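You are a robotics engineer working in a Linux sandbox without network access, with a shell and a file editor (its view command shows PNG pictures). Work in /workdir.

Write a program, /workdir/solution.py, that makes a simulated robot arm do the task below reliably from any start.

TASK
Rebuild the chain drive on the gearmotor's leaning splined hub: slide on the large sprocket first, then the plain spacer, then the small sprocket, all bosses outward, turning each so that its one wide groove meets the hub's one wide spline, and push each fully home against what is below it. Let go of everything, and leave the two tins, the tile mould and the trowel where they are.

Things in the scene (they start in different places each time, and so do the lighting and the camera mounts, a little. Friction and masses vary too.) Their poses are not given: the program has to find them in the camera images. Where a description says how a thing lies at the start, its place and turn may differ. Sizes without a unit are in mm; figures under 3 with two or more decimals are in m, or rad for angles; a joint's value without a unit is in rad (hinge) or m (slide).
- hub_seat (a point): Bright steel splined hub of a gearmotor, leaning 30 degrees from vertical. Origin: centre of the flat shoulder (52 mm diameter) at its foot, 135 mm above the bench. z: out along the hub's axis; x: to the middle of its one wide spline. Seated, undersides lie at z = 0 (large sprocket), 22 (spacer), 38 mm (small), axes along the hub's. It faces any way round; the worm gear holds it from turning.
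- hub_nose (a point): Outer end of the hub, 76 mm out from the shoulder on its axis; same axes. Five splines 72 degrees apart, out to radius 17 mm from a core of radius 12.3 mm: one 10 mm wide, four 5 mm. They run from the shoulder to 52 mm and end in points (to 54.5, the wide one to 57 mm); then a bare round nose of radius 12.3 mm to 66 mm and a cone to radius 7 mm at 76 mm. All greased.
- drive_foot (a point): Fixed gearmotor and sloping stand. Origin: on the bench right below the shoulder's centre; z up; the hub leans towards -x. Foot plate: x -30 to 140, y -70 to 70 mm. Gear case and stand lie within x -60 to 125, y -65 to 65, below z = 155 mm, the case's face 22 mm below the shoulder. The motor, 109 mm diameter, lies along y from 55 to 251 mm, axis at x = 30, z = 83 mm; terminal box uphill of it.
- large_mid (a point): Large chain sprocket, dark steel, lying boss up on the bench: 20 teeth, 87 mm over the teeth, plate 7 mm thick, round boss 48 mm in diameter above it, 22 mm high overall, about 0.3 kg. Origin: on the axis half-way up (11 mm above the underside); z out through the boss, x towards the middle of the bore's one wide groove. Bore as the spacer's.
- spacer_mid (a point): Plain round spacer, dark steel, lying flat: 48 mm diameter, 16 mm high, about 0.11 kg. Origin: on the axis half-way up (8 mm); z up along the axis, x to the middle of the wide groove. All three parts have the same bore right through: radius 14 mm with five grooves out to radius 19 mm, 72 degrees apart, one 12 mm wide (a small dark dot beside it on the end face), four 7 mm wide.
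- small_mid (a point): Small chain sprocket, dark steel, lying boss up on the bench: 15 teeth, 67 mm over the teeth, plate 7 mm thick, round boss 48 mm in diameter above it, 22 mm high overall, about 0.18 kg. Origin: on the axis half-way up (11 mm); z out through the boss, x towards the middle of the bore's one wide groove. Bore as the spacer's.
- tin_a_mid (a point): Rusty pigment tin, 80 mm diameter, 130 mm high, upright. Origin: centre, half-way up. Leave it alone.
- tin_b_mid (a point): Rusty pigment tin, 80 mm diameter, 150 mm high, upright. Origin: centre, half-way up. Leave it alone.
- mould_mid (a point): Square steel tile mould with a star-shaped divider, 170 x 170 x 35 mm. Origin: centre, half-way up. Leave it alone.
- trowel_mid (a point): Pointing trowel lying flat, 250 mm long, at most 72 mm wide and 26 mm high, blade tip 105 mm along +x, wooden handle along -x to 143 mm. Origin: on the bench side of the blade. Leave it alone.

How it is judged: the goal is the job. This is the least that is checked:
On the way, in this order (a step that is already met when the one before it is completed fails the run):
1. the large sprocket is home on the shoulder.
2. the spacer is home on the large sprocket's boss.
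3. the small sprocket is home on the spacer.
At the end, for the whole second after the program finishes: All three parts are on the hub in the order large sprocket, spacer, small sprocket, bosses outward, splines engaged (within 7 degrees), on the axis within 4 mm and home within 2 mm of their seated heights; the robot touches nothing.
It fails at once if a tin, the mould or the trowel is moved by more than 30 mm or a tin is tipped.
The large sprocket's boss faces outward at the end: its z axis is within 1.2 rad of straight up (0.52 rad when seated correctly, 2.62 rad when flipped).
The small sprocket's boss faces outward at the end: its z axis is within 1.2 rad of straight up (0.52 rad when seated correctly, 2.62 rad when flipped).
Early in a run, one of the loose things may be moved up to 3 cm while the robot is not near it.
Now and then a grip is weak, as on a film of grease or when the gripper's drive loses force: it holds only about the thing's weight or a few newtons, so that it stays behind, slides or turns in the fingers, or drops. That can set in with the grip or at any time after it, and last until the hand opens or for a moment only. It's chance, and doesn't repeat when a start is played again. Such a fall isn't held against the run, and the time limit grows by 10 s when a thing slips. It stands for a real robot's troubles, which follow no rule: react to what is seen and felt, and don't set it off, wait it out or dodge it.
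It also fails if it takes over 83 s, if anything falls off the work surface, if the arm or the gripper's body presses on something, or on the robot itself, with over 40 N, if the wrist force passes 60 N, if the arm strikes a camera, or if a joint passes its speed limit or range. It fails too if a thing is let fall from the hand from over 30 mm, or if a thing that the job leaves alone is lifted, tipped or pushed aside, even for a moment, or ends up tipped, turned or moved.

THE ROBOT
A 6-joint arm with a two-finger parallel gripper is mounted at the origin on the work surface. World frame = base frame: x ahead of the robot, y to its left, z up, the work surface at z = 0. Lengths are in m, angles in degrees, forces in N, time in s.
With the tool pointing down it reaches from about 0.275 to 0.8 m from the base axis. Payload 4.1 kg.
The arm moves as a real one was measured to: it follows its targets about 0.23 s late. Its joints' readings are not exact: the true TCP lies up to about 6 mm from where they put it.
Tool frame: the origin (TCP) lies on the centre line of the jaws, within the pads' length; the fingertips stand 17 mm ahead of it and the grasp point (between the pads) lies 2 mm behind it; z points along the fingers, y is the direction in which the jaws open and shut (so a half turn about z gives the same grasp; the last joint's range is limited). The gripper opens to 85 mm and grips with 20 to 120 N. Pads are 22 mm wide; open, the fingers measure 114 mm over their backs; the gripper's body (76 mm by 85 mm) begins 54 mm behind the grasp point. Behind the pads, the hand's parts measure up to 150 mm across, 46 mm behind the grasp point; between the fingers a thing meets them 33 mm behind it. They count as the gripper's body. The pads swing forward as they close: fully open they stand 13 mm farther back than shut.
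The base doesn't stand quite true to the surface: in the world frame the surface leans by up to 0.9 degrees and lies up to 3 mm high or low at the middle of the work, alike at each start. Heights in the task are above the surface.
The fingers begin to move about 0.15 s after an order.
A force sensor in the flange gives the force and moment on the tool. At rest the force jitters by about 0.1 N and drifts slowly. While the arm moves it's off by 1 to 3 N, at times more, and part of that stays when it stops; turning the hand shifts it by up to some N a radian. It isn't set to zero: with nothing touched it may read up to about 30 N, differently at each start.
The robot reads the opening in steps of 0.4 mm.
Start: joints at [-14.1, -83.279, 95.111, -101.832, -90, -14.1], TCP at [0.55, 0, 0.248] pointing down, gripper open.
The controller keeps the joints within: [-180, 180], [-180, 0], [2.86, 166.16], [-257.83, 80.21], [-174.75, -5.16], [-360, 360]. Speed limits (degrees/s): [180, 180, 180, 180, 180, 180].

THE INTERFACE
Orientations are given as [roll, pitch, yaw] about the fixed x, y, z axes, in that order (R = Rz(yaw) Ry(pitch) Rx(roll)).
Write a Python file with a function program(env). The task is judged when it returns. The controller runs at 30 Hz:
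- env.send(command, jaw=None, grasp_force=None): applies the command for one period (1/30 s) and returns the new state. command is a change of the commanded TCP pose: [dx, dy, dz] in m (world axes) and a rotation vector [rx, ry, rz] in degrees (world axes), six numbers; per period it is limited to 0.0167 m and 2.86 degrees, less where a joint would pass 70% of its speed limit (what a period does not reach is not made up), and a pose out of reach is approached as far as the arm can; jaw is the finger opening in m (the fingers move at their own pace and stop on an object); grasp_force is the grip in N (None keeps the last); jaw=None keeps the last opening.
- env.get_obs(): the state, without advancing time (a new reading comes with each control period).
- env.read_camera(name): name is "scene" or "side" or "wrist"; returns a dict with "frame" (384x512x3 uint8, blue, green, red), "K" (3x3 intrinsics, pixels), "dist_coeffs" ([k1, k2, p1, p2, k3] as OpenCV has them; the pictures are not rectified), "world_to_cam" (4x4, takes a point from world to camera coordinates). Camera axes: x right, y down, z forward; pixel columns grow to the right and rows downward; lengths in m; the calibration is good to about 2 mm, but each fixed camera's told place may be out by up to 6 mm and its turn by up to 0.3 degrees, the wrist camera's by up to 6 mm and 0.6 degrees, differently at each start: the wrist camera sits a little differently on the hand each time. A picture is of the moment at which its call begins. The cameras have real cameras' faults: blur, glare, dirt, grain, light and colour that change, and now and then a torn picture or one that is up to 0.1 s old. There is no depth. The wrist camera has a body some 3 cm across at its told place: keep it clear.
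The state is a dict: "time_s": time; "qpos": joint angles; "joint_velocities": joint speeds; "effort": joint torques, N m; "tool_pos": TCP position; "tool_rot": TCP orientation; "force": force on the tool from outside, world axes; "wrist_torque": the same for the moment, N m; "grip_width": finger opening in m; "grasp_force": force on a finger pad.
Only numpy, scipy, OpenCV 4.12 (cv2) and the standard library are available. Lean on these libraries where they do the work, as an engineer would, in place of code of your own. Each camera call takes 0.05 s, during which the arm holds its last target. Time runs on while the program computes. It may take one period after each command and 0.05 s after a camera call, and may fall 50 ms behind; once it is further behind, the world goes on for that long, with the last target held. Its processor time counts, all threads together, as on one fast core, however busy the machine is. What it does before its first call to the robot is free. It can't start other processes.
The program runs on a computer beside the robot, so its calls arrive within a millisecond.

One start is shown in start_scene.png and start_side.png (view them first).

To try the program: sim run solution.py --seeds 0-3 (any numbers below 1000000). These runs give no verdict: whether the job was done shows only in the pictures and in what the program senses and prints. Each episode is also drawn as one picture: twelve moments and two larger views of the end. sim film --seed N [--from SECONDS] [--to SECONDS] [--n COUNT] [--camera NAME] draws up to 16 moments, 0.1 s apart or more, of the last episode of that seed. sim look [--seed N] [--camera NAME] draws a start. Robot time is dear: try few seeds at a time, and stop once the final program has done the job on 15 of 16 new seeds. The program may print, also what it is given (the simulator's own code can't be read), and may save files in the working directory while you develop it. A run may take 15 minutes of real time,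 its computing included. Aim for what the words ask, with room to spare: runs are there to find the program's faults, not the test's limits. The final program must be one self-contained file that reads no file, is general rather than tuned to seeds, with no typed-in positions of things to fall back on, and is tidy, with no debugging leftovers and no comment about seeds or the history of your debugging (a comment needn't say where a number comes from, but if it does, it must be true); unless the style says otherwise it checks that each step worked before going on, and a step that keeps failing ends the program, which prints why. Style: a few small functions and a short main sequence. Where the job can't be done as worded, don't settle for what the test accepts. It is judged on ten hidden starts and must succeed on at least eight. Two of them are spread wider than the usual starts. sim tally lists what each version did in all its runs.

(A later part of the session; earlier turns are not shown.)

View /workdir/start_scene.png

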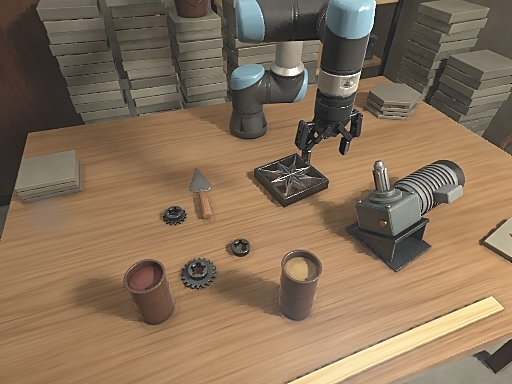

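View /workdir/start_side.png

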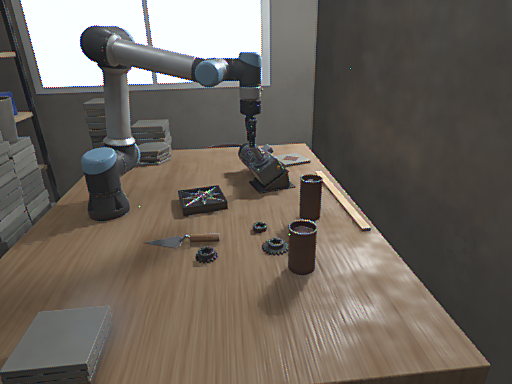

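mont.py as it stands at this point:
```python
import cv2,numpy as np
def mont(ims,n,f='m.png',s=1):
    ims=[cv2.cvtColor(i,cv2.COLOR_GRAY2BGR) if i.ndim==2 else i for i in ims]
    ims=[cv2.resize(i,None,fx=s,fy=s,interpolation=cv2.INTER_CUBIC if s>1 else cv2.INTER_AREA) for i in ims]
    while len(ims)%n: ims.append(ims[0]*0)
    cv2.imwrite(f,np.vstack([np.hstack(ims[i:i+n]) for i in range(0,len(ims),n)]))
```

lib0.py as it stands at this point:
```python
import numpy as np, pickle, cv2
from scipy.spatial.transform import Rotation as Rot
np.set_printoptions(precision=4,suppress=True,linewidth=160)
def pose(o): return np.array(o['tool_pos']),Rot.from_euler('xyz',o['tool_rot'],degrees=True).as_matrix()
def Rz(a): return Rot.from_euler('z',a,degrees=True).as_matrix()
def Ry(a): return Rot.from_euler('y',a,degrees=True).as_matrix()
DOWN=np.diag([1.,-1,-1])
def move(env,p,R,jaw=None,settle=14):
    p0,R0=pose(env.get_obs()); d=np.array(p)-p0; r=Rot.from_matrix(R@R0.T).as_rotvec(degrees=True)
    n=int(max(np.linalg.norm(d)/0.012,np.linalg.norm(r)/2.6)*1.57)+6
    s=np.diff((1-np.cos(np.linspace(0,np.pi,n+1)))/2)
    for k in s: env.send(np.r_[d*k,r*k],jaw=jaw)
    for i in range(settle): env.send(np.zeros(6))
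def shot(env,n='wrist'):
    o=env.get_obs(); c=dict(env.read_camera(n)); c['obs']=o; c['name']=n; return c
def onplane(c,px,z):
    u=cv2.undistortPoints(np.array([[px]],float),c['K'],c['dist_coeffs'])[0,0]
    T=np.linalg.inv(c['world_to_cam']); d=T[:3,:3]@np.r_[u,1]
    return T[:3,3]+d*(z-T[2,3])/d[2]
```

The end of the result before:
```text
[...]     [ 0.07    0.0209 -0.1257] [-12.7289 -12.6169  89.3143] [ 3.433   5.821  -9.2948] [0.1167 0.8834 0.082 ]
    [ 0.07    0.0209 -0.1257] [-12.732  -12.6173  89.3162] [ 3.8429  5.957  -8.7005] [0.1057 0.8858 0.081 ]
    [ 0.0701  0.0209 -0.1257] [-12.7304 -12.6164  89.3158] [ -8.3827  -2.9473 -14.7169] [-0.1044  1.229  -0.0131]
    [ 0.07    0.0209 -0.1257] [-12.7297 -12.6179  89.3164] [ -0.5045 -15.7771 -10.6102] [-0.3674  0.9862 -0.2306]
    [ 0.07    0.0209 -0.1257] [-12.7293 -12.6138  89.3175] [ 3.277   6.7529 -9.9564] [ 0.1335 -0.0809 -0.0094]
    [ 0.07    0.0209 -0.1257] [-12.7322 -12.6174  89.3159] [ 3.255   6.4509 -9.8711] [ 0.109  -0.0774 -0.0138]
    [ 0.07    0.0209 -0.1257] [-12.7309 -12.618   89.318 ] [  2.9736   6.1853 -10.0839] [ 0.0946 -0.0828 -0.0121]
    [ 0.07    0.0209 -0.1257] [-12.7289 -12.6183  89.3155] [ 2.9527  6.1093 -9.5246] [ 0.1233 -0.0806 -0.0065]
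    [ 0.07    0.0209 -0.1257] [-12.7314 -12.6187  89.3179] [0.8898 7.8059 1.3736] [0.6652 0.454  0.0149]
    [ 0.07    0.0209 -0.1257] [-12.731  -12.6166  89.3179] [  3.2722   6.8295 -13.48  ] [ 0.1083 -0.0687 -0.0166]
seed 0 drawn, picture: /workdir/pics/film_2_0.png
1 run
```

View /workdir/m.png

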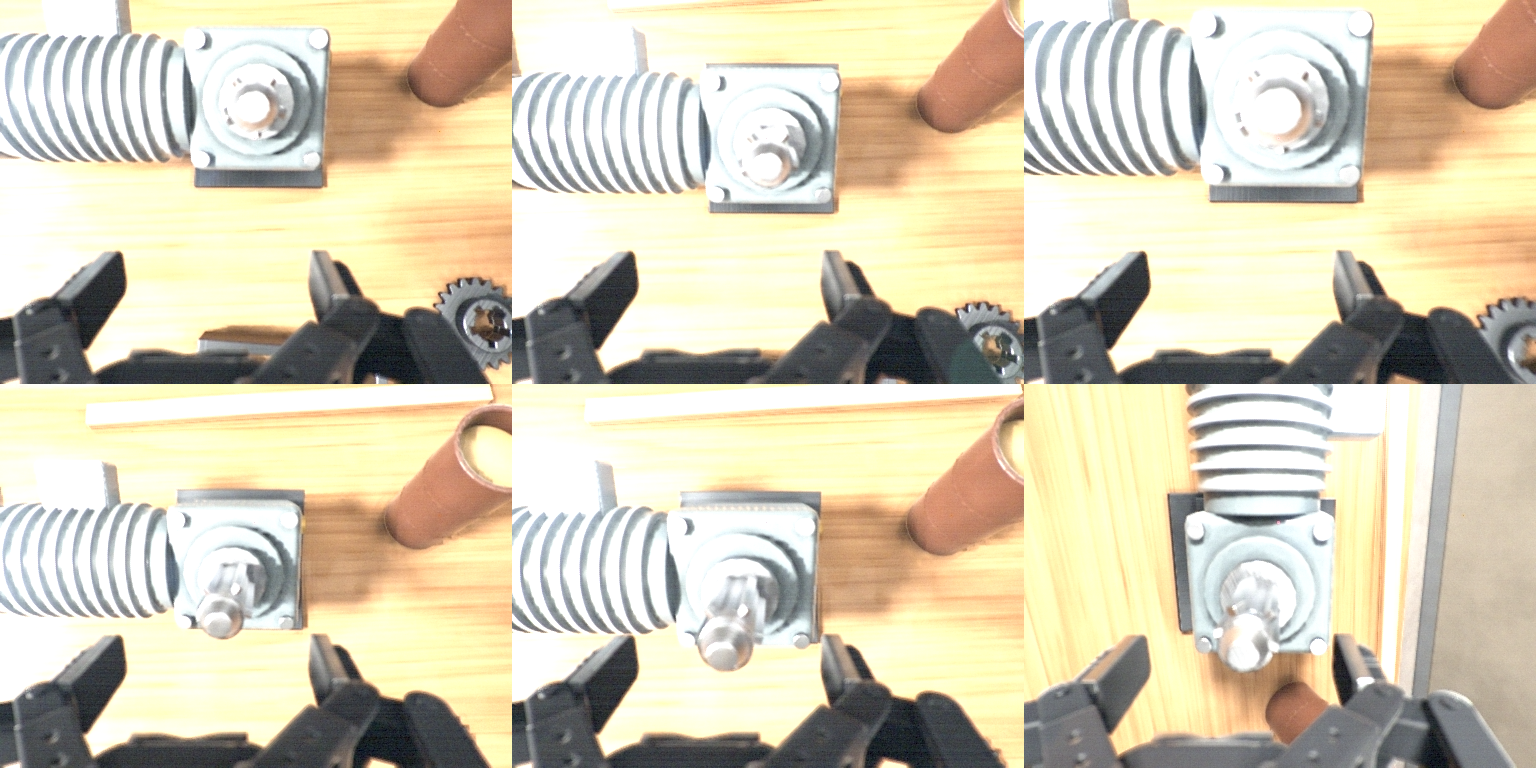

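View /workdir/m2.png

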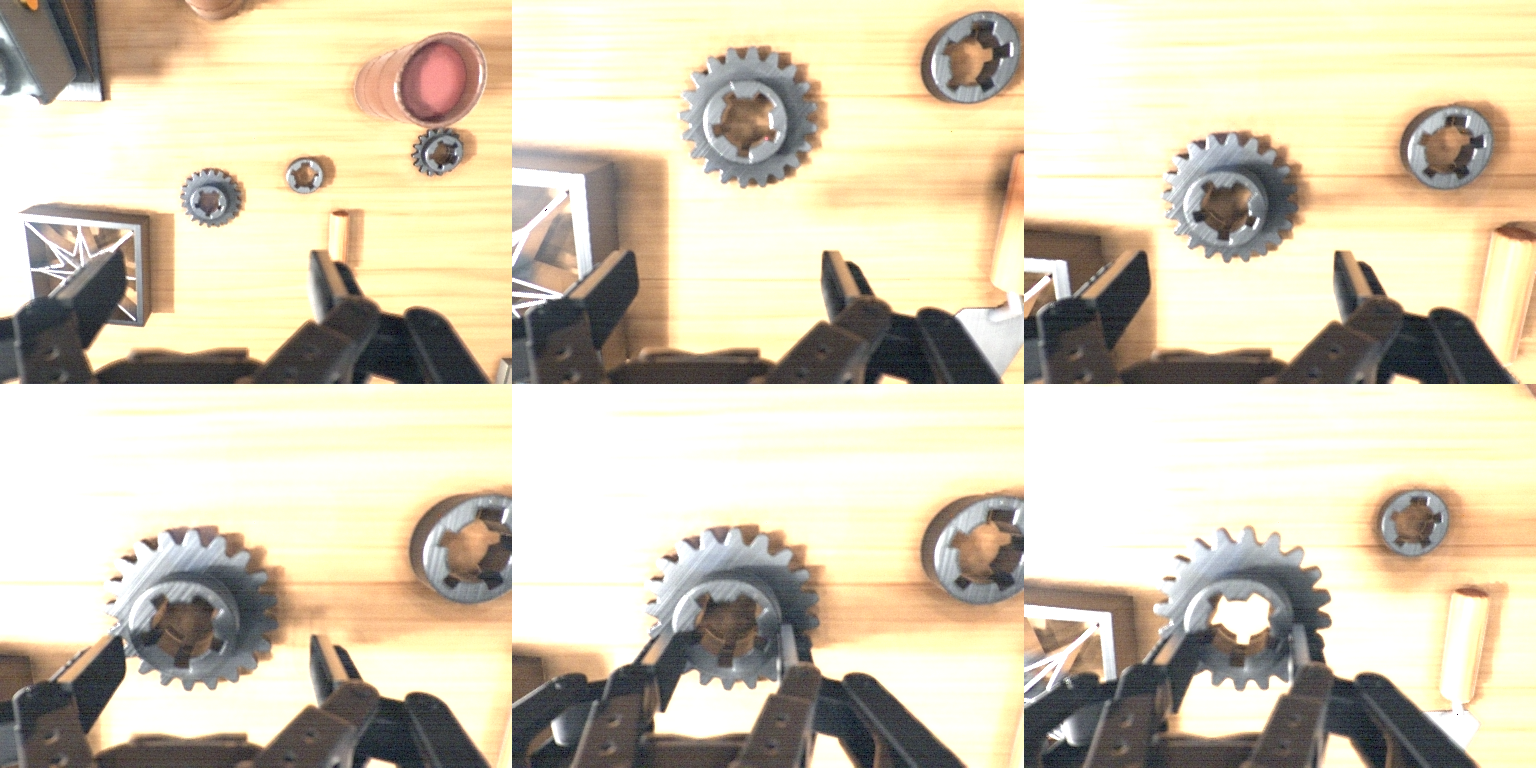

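```bash
cd /workdir; python3 -c "
import pickle;from mont import *
S=pickle.load(open('d/p1.pkl','rb'));W=[c['frame'] for c in S if c['name']=='wrist']
C=[(1,258,103),(2,260,145),(3,258,103),(5,222,230),(6,228,230),(7,228,230)]
lut=(255*(np.arange(256)/255)**2.5).astype(np.uint8)
mont([lut[W[i][y-64:y+64,x-64:x+64]] for i,x,y in C],3,s=4)"
```

View /workdir/m.png

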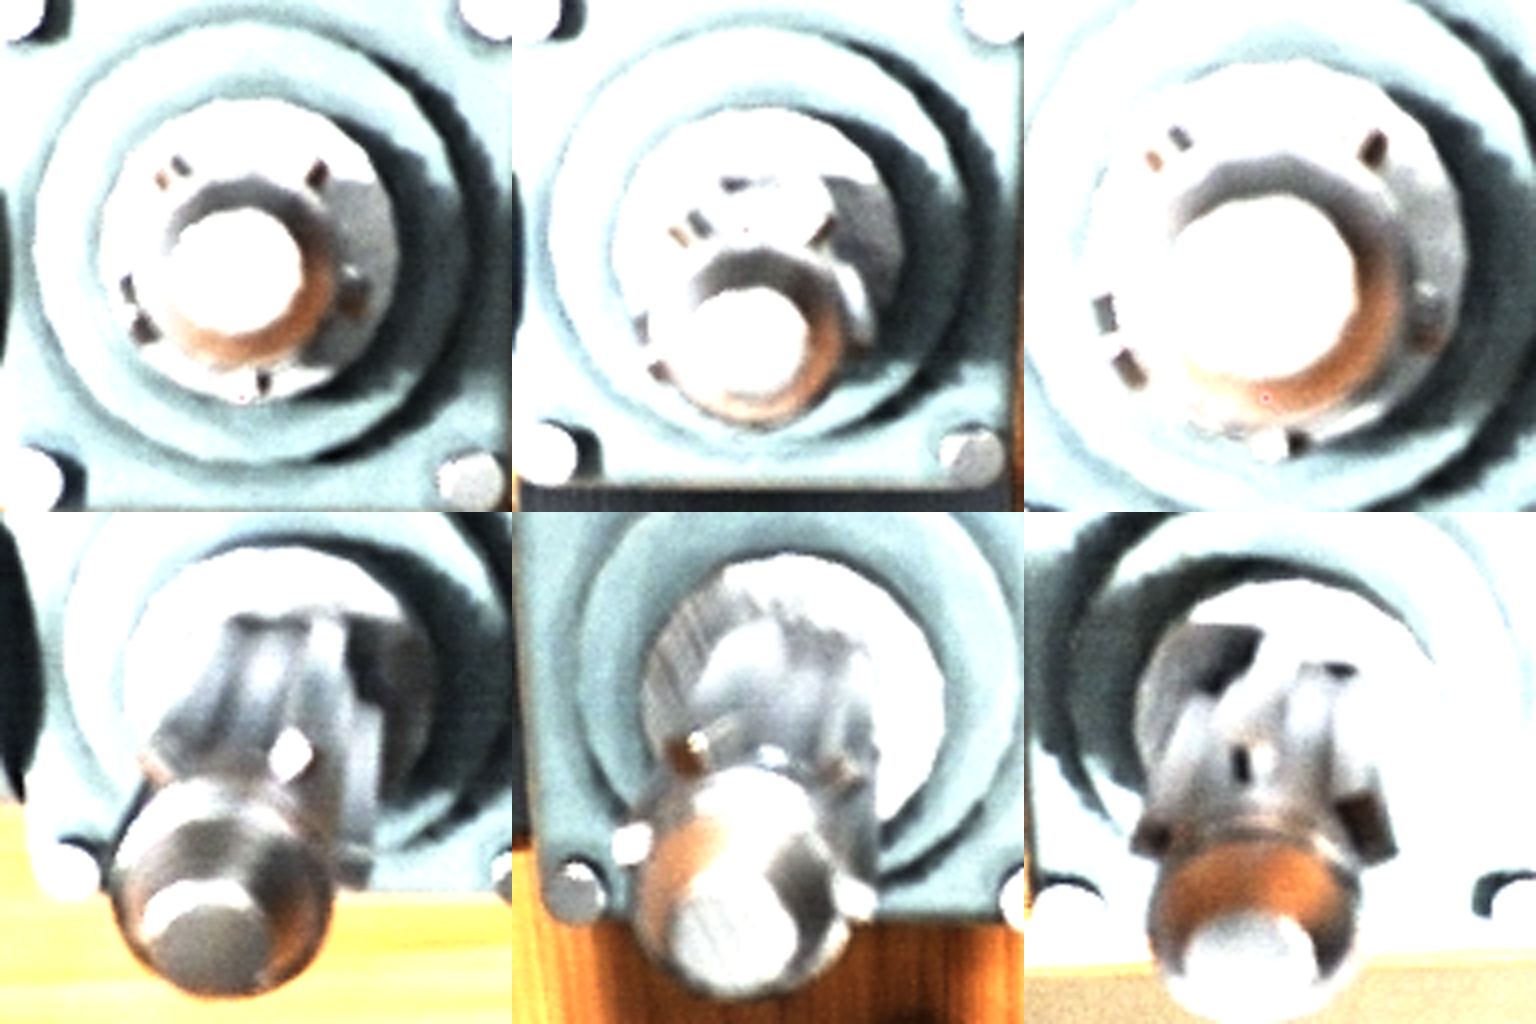

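```bash
cd /workdir; cat lib0.py > p2.py; cat >> p2.py <<'E'
def program(env):
    import time
    S=[shot(env,'wrist')]
    move(env,[.54,0,.48],DOWN,settle=10)
    S+=[shot(env,n) for n in ['scene','side','wrist']]
    k=int(abs(S[1]['world_to_cam'][0,3])*1e7); print('key',k)
    pickle.dump(S,open(f'd/k{k}.pkl','wb'))
E
cat > run.sh <<'E'
#!/bin/bash
# run.sh prog seeds tag
sim run $1 --seeds $2 > last.log 2>&1
awk -v t=$3 '/^seed [0-9]+:/{s=$2;sub(":","",s)} /^ *key /{print "mv d/k"$2".pkl d/"t"_"s".pkl"}' last.log | sh
cat last.log >> all.log; grep -v "^ *key" last.log
E
chmod +x run.sh; time ./run.sh p2.py 0-15 sv | grep -c ran; python3 -c "
import pickle;from mont import *
S=[pickle.load(open(f'd/sv_{i}.pkl','rb')) for i in range(16)]
mont([s[3]['frame'] for s in S],4);mont([s[1]['frame'] for s in S],4,'m2.png');mont([s[2]['frame'] for s in S],4,'m3.png',.75)
for s in S[:5]: print(s[3]['K'].ravel(),s[3]['dist_coeffs'],np.linalg.inv(s[0]['world_to_cam'])[:3,2:].T.round(4).ravel())"
```

View /workdir/m.png

View /workdir/m2.png

View /workdir/m3.png

```text
16
[311.912   0.    257.7     0.    311.576 191.044   0.      0.      1.   ] [-5.504e-02  6.295e-02 -9.800e-04  9.000e-05 -2.065e-02] [-0.2781 -0.0013 -0.9605  0.62   -0.0209  0.374 ]
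[311.912   0.    257.7     0.    311.576 191.044   0.      0.      1.   ] [-5.504e-02  6.295e-02 -9.800e-04  9.000e-05 -2.065e-02] [-0.2781 -0.0013 -0.9605  0.62   -0.0209  0.374 ]
[311.912   0.    257.7     0.    311.576 191.044   0.      0.      1.   ] [-5.504e-02  6.295e-02 -9.800e-04  9.000e-05 -2.065e-02] [-0.2781 -0.0013 -0.9605  0.62   -0.0209  0.374 ]
[311.912   0.    257.7     0.    311.576 191.044   0.      0.      1.   ] [-5.504e-02  6.295e-02 -9.800e-04  9.000e-05 -2.065e-02] [-0.2781 -0.0013 -0.9605  0.62   -0.0209  0.374 ]
[311.912   0.    257.7     0.    311.576 191.044   0.      0.      1.   ] [-5.504e-02  6.295e-02 -9.800e-04  9.000e-05 -2.065e-02] [-0.2781 -0.0013 -0.9605  0.62   -0.0209  0.374 ]

real	0m27.029s
user	0m0.055s
sys	0m0.025s
```

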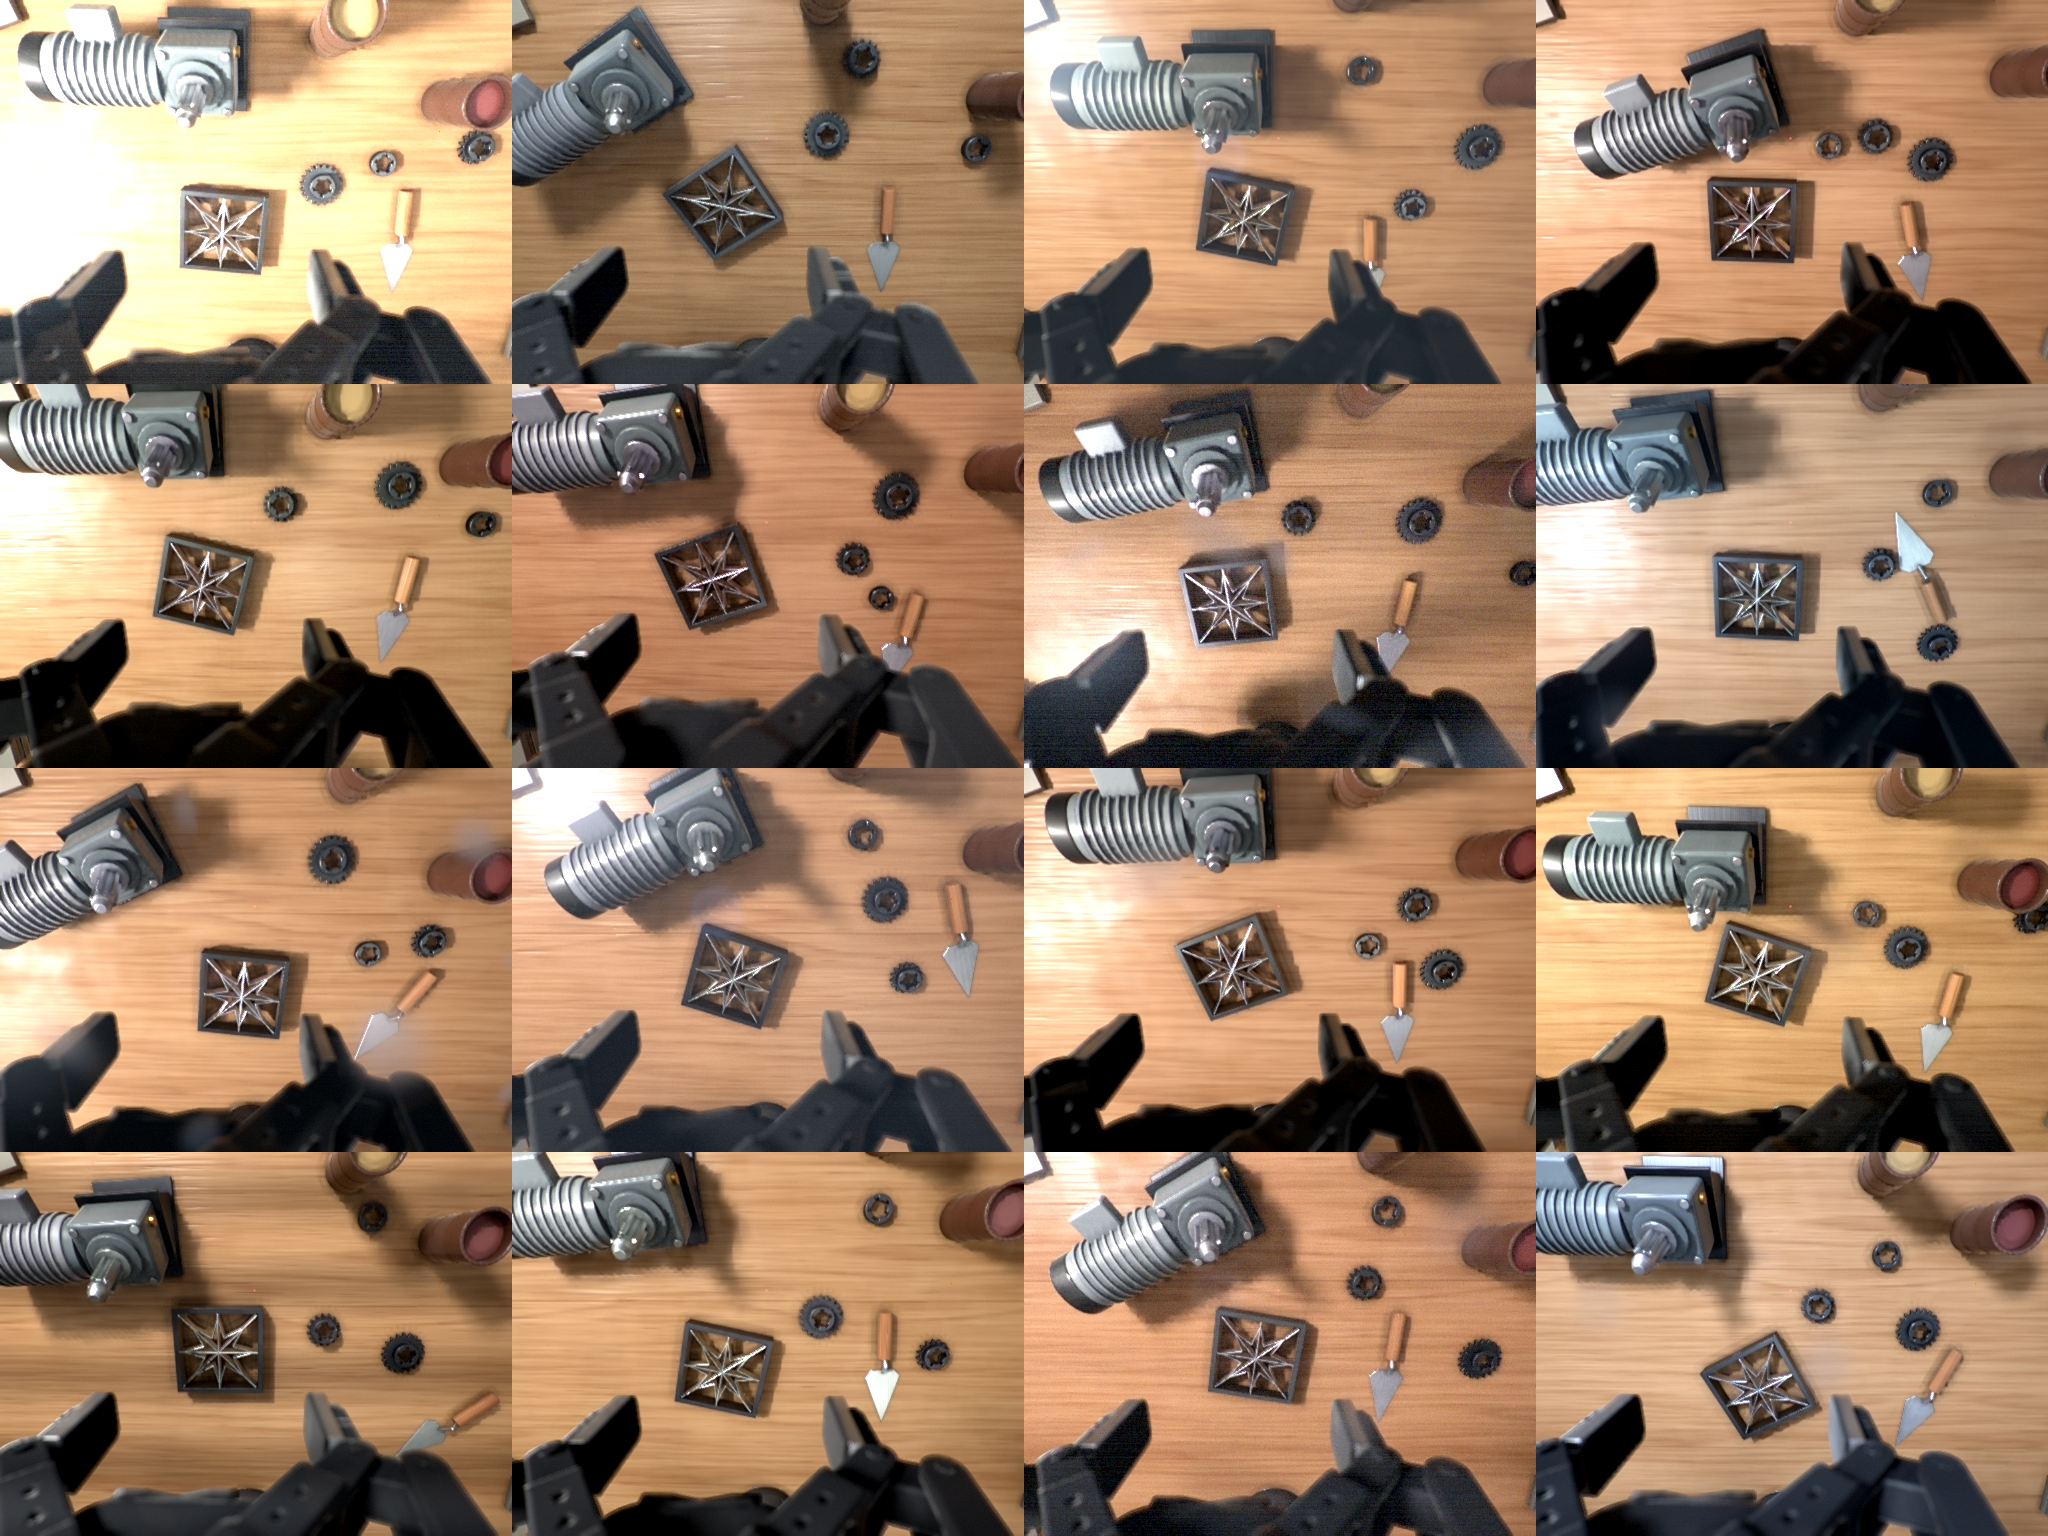

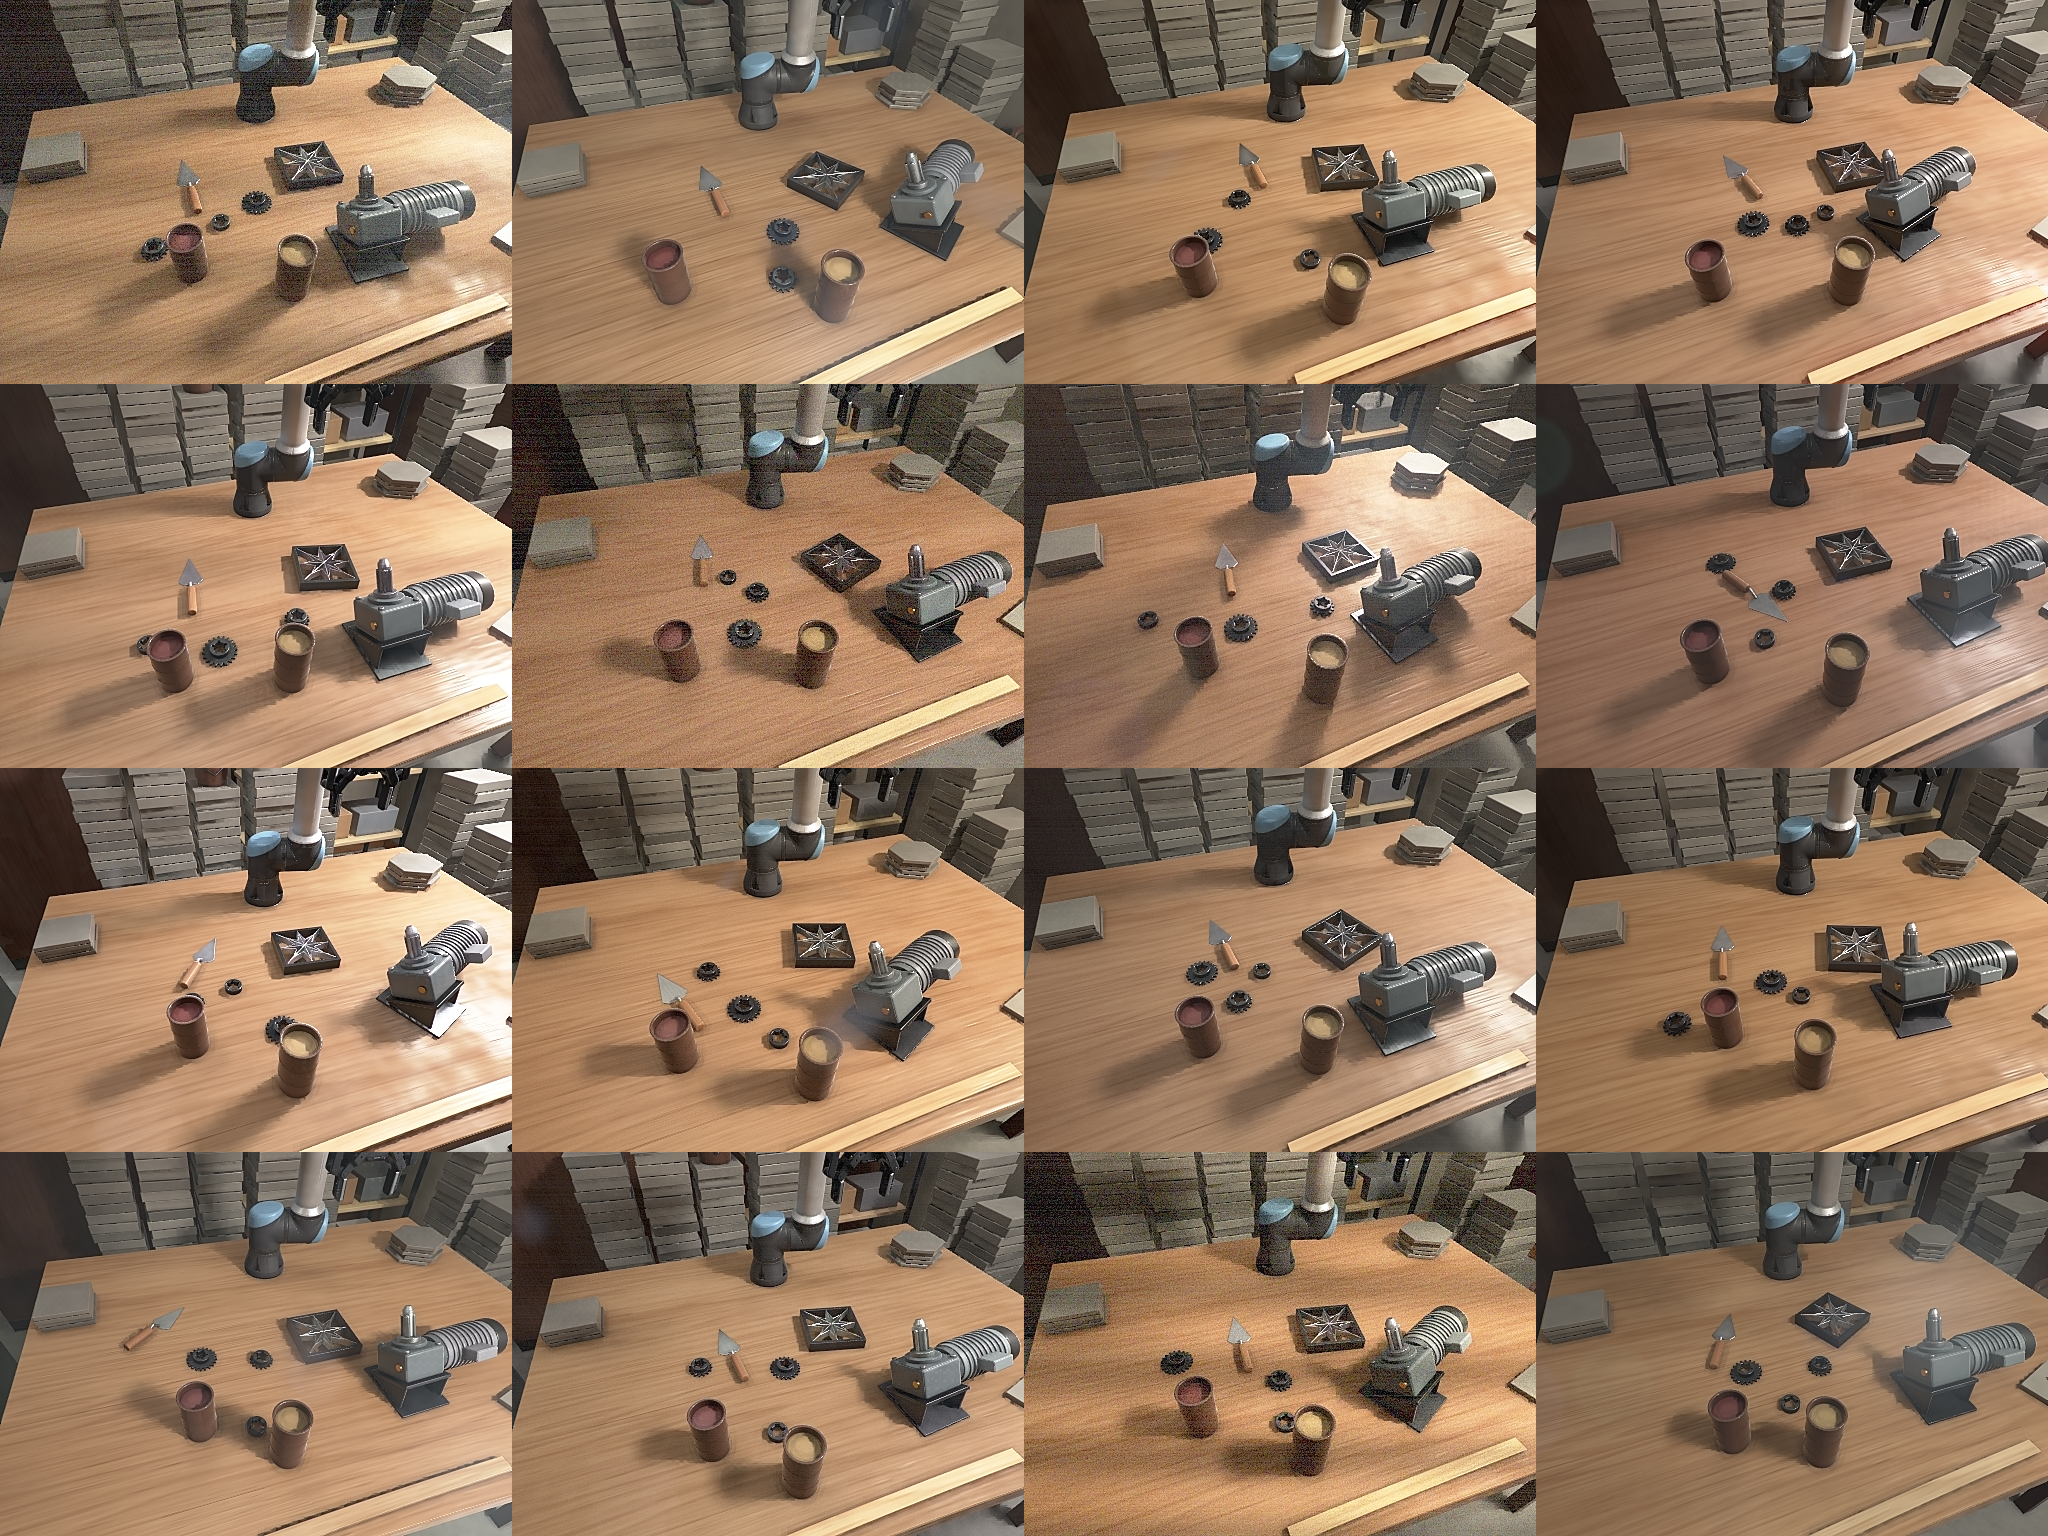

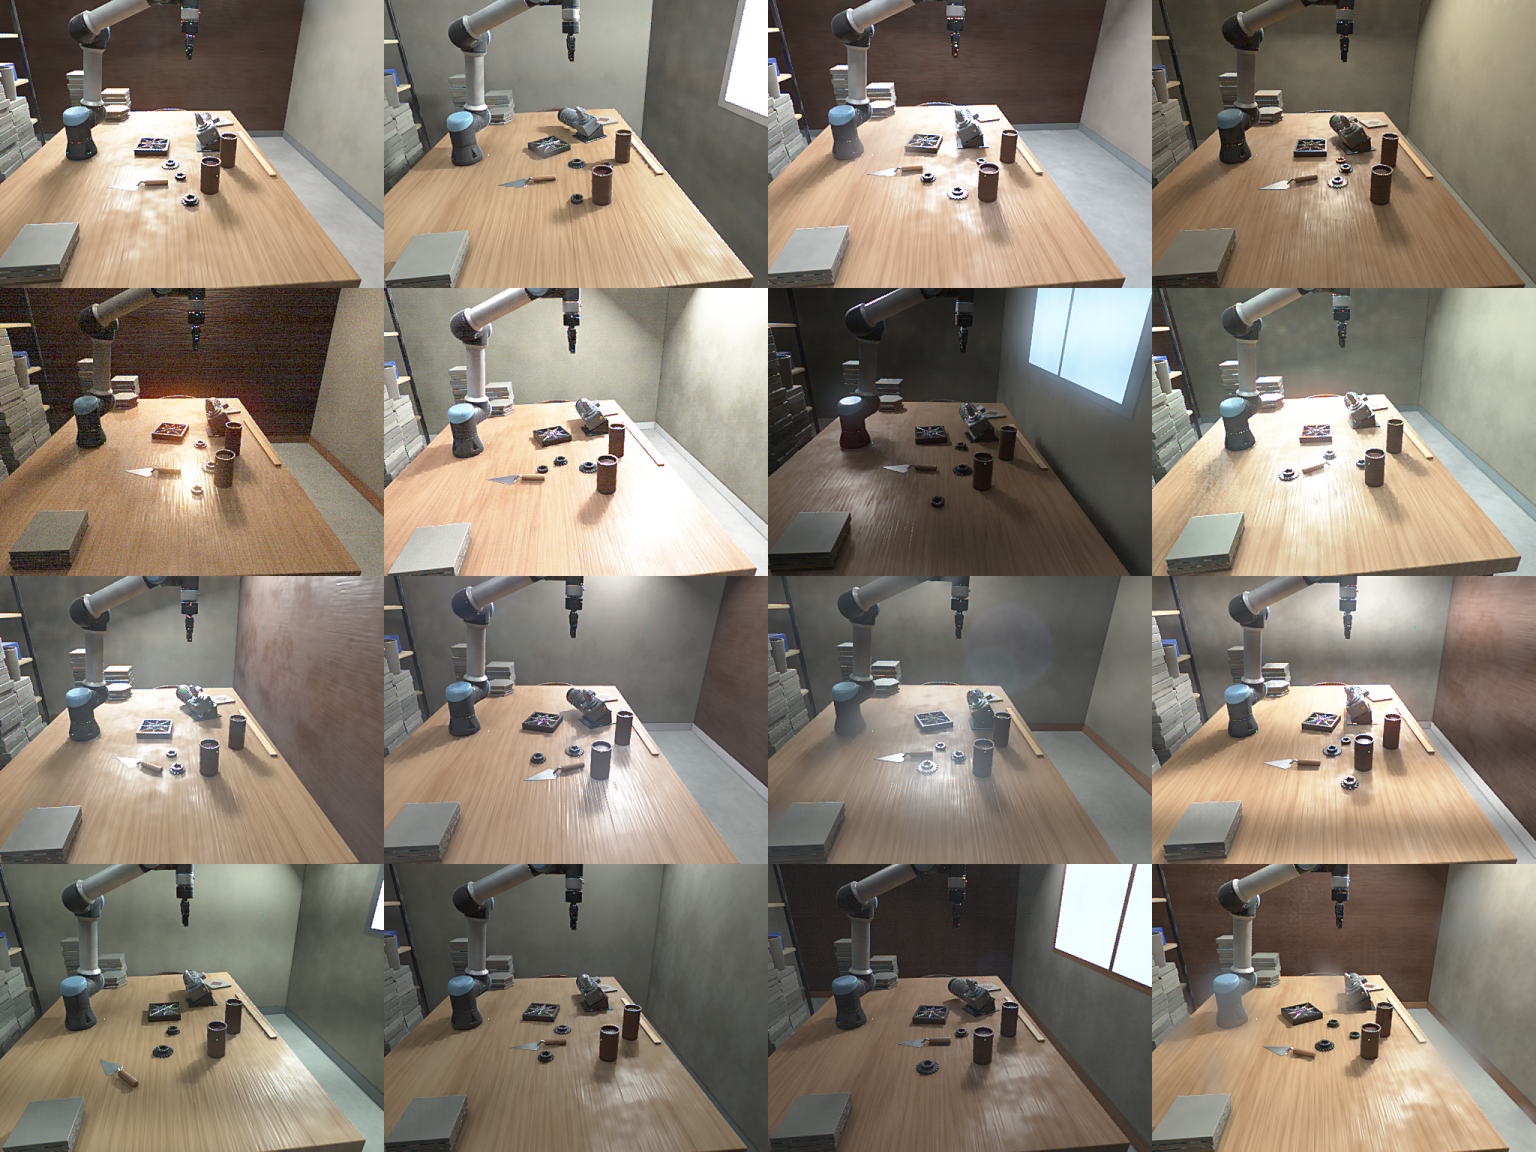

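```bash
cd /workdir; cat > g1.py <<'E'
from lib0 import *; from mont import *
from scipy.optimize import least_squares
S=pickle.load(open('d/p1.pkl','rb'));W=[c for c in S if c['name']=='wrist']
obs={1:[(196,38),(318,38),(311,159),(201,159)],2:[(202,83),(318,82),(314,195),(206,194)],3:[(185,23),(336,23),(326,171),(191,171)],4:[(180,138),(291,137),(287,241)],6:[(297,262),(180,260),(174,147),(298,147)]}
obs[6]=[(298,147),(294,262),(180,260),(174,147)]
nose={1:(253,107),2:(255,167),3:(254,111),4:(219,241),5:(210,272),6:(218,273)}
def proj(c,P,m):
    T=c['world_to_cam'];Q=P@T[:3,:3].T+T[:3,3]
    if c['name']!='wrist': m=m*0
    return cv2.projectPoints(Q,m[3:],m[:3],c['K'],c['dist_coeffs'])[0][:,0]
def f(v):
    H=Rz(v[3])@Ry(-30+v[12]); a,z=v[4:6]
    B=np.array([[a,a,z],[a,-a,z],[-a,-a,z],[-a,a,z]])@H.T+v[:3]
    r=[(proj(W[i],B[:len(o)],v[6:12])-o).ravel() for i,o in obs.items()]
    r+=[(proj(W[i],(H[:,2]*.076+v[:3])[None],v[6:12])-o).ravel() for i,o in nose.items()]
    return np.r_[np.concatenate(r),v[6:9]/.003,v[9:12]/.005,v[12]/.6]
s=least_squares(f,np.r_[.63,.07,.135,0,.04,-.018,np.zeros(7)],x_scale='jac');v=s.x;print(v,np.std(s.fun))
H=Rz(v[3])@Ry(-30+v[12]);ims=[]
g=np.arange(-80,80,.25)/1000;X,Y=np.meshgrid(-g,-g,indexing='ij')
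for i,z in [(1,-.022),(5,-.022),(6,-.022),(7,-.022),(0,-.022),(3,-.022)]:
    P=np.c_[X.ravel(),Y.ravel(),X.ravel()*0+z]@H.T+v[:3]
    u=proj(W[i],P,v[6:12]).astype(np.float32).reshape(640,640,2)
    im=cv2.remap(W[i]['frame'],u,None,cv2.INTER_CUBIC);im=(255*(im/255)**2).astype(np.uint8)
    for a in range(0,640,40):
        for b in range(0,640,40): cv2.circle(im,(a,b),2 if 320 in(a,b) else 1,(0,0,255),-1)
    ims.append(im)
mont(ims,3)
S=[pickle.load(open(f'd/sv_{i}.pkl','rb')) for i in (3,11,10)]
mont([s[3]['frame'][:190,:280] for s in S[:2]]+[s[1]['frame'][110:300,232:] for s in S[:2]],2,'m2.png',3)
E
python3 g1.py
```

View /workdir/m.png

View /workdir/m2.png

```text
[ 0.626   0.0698  0.1409 -2.6252  0.043  -0.0152  0.0005  0.003   0.0009 -0.0008  0.0097 -0.0108 -1.1323] 1.1593376775714899
```

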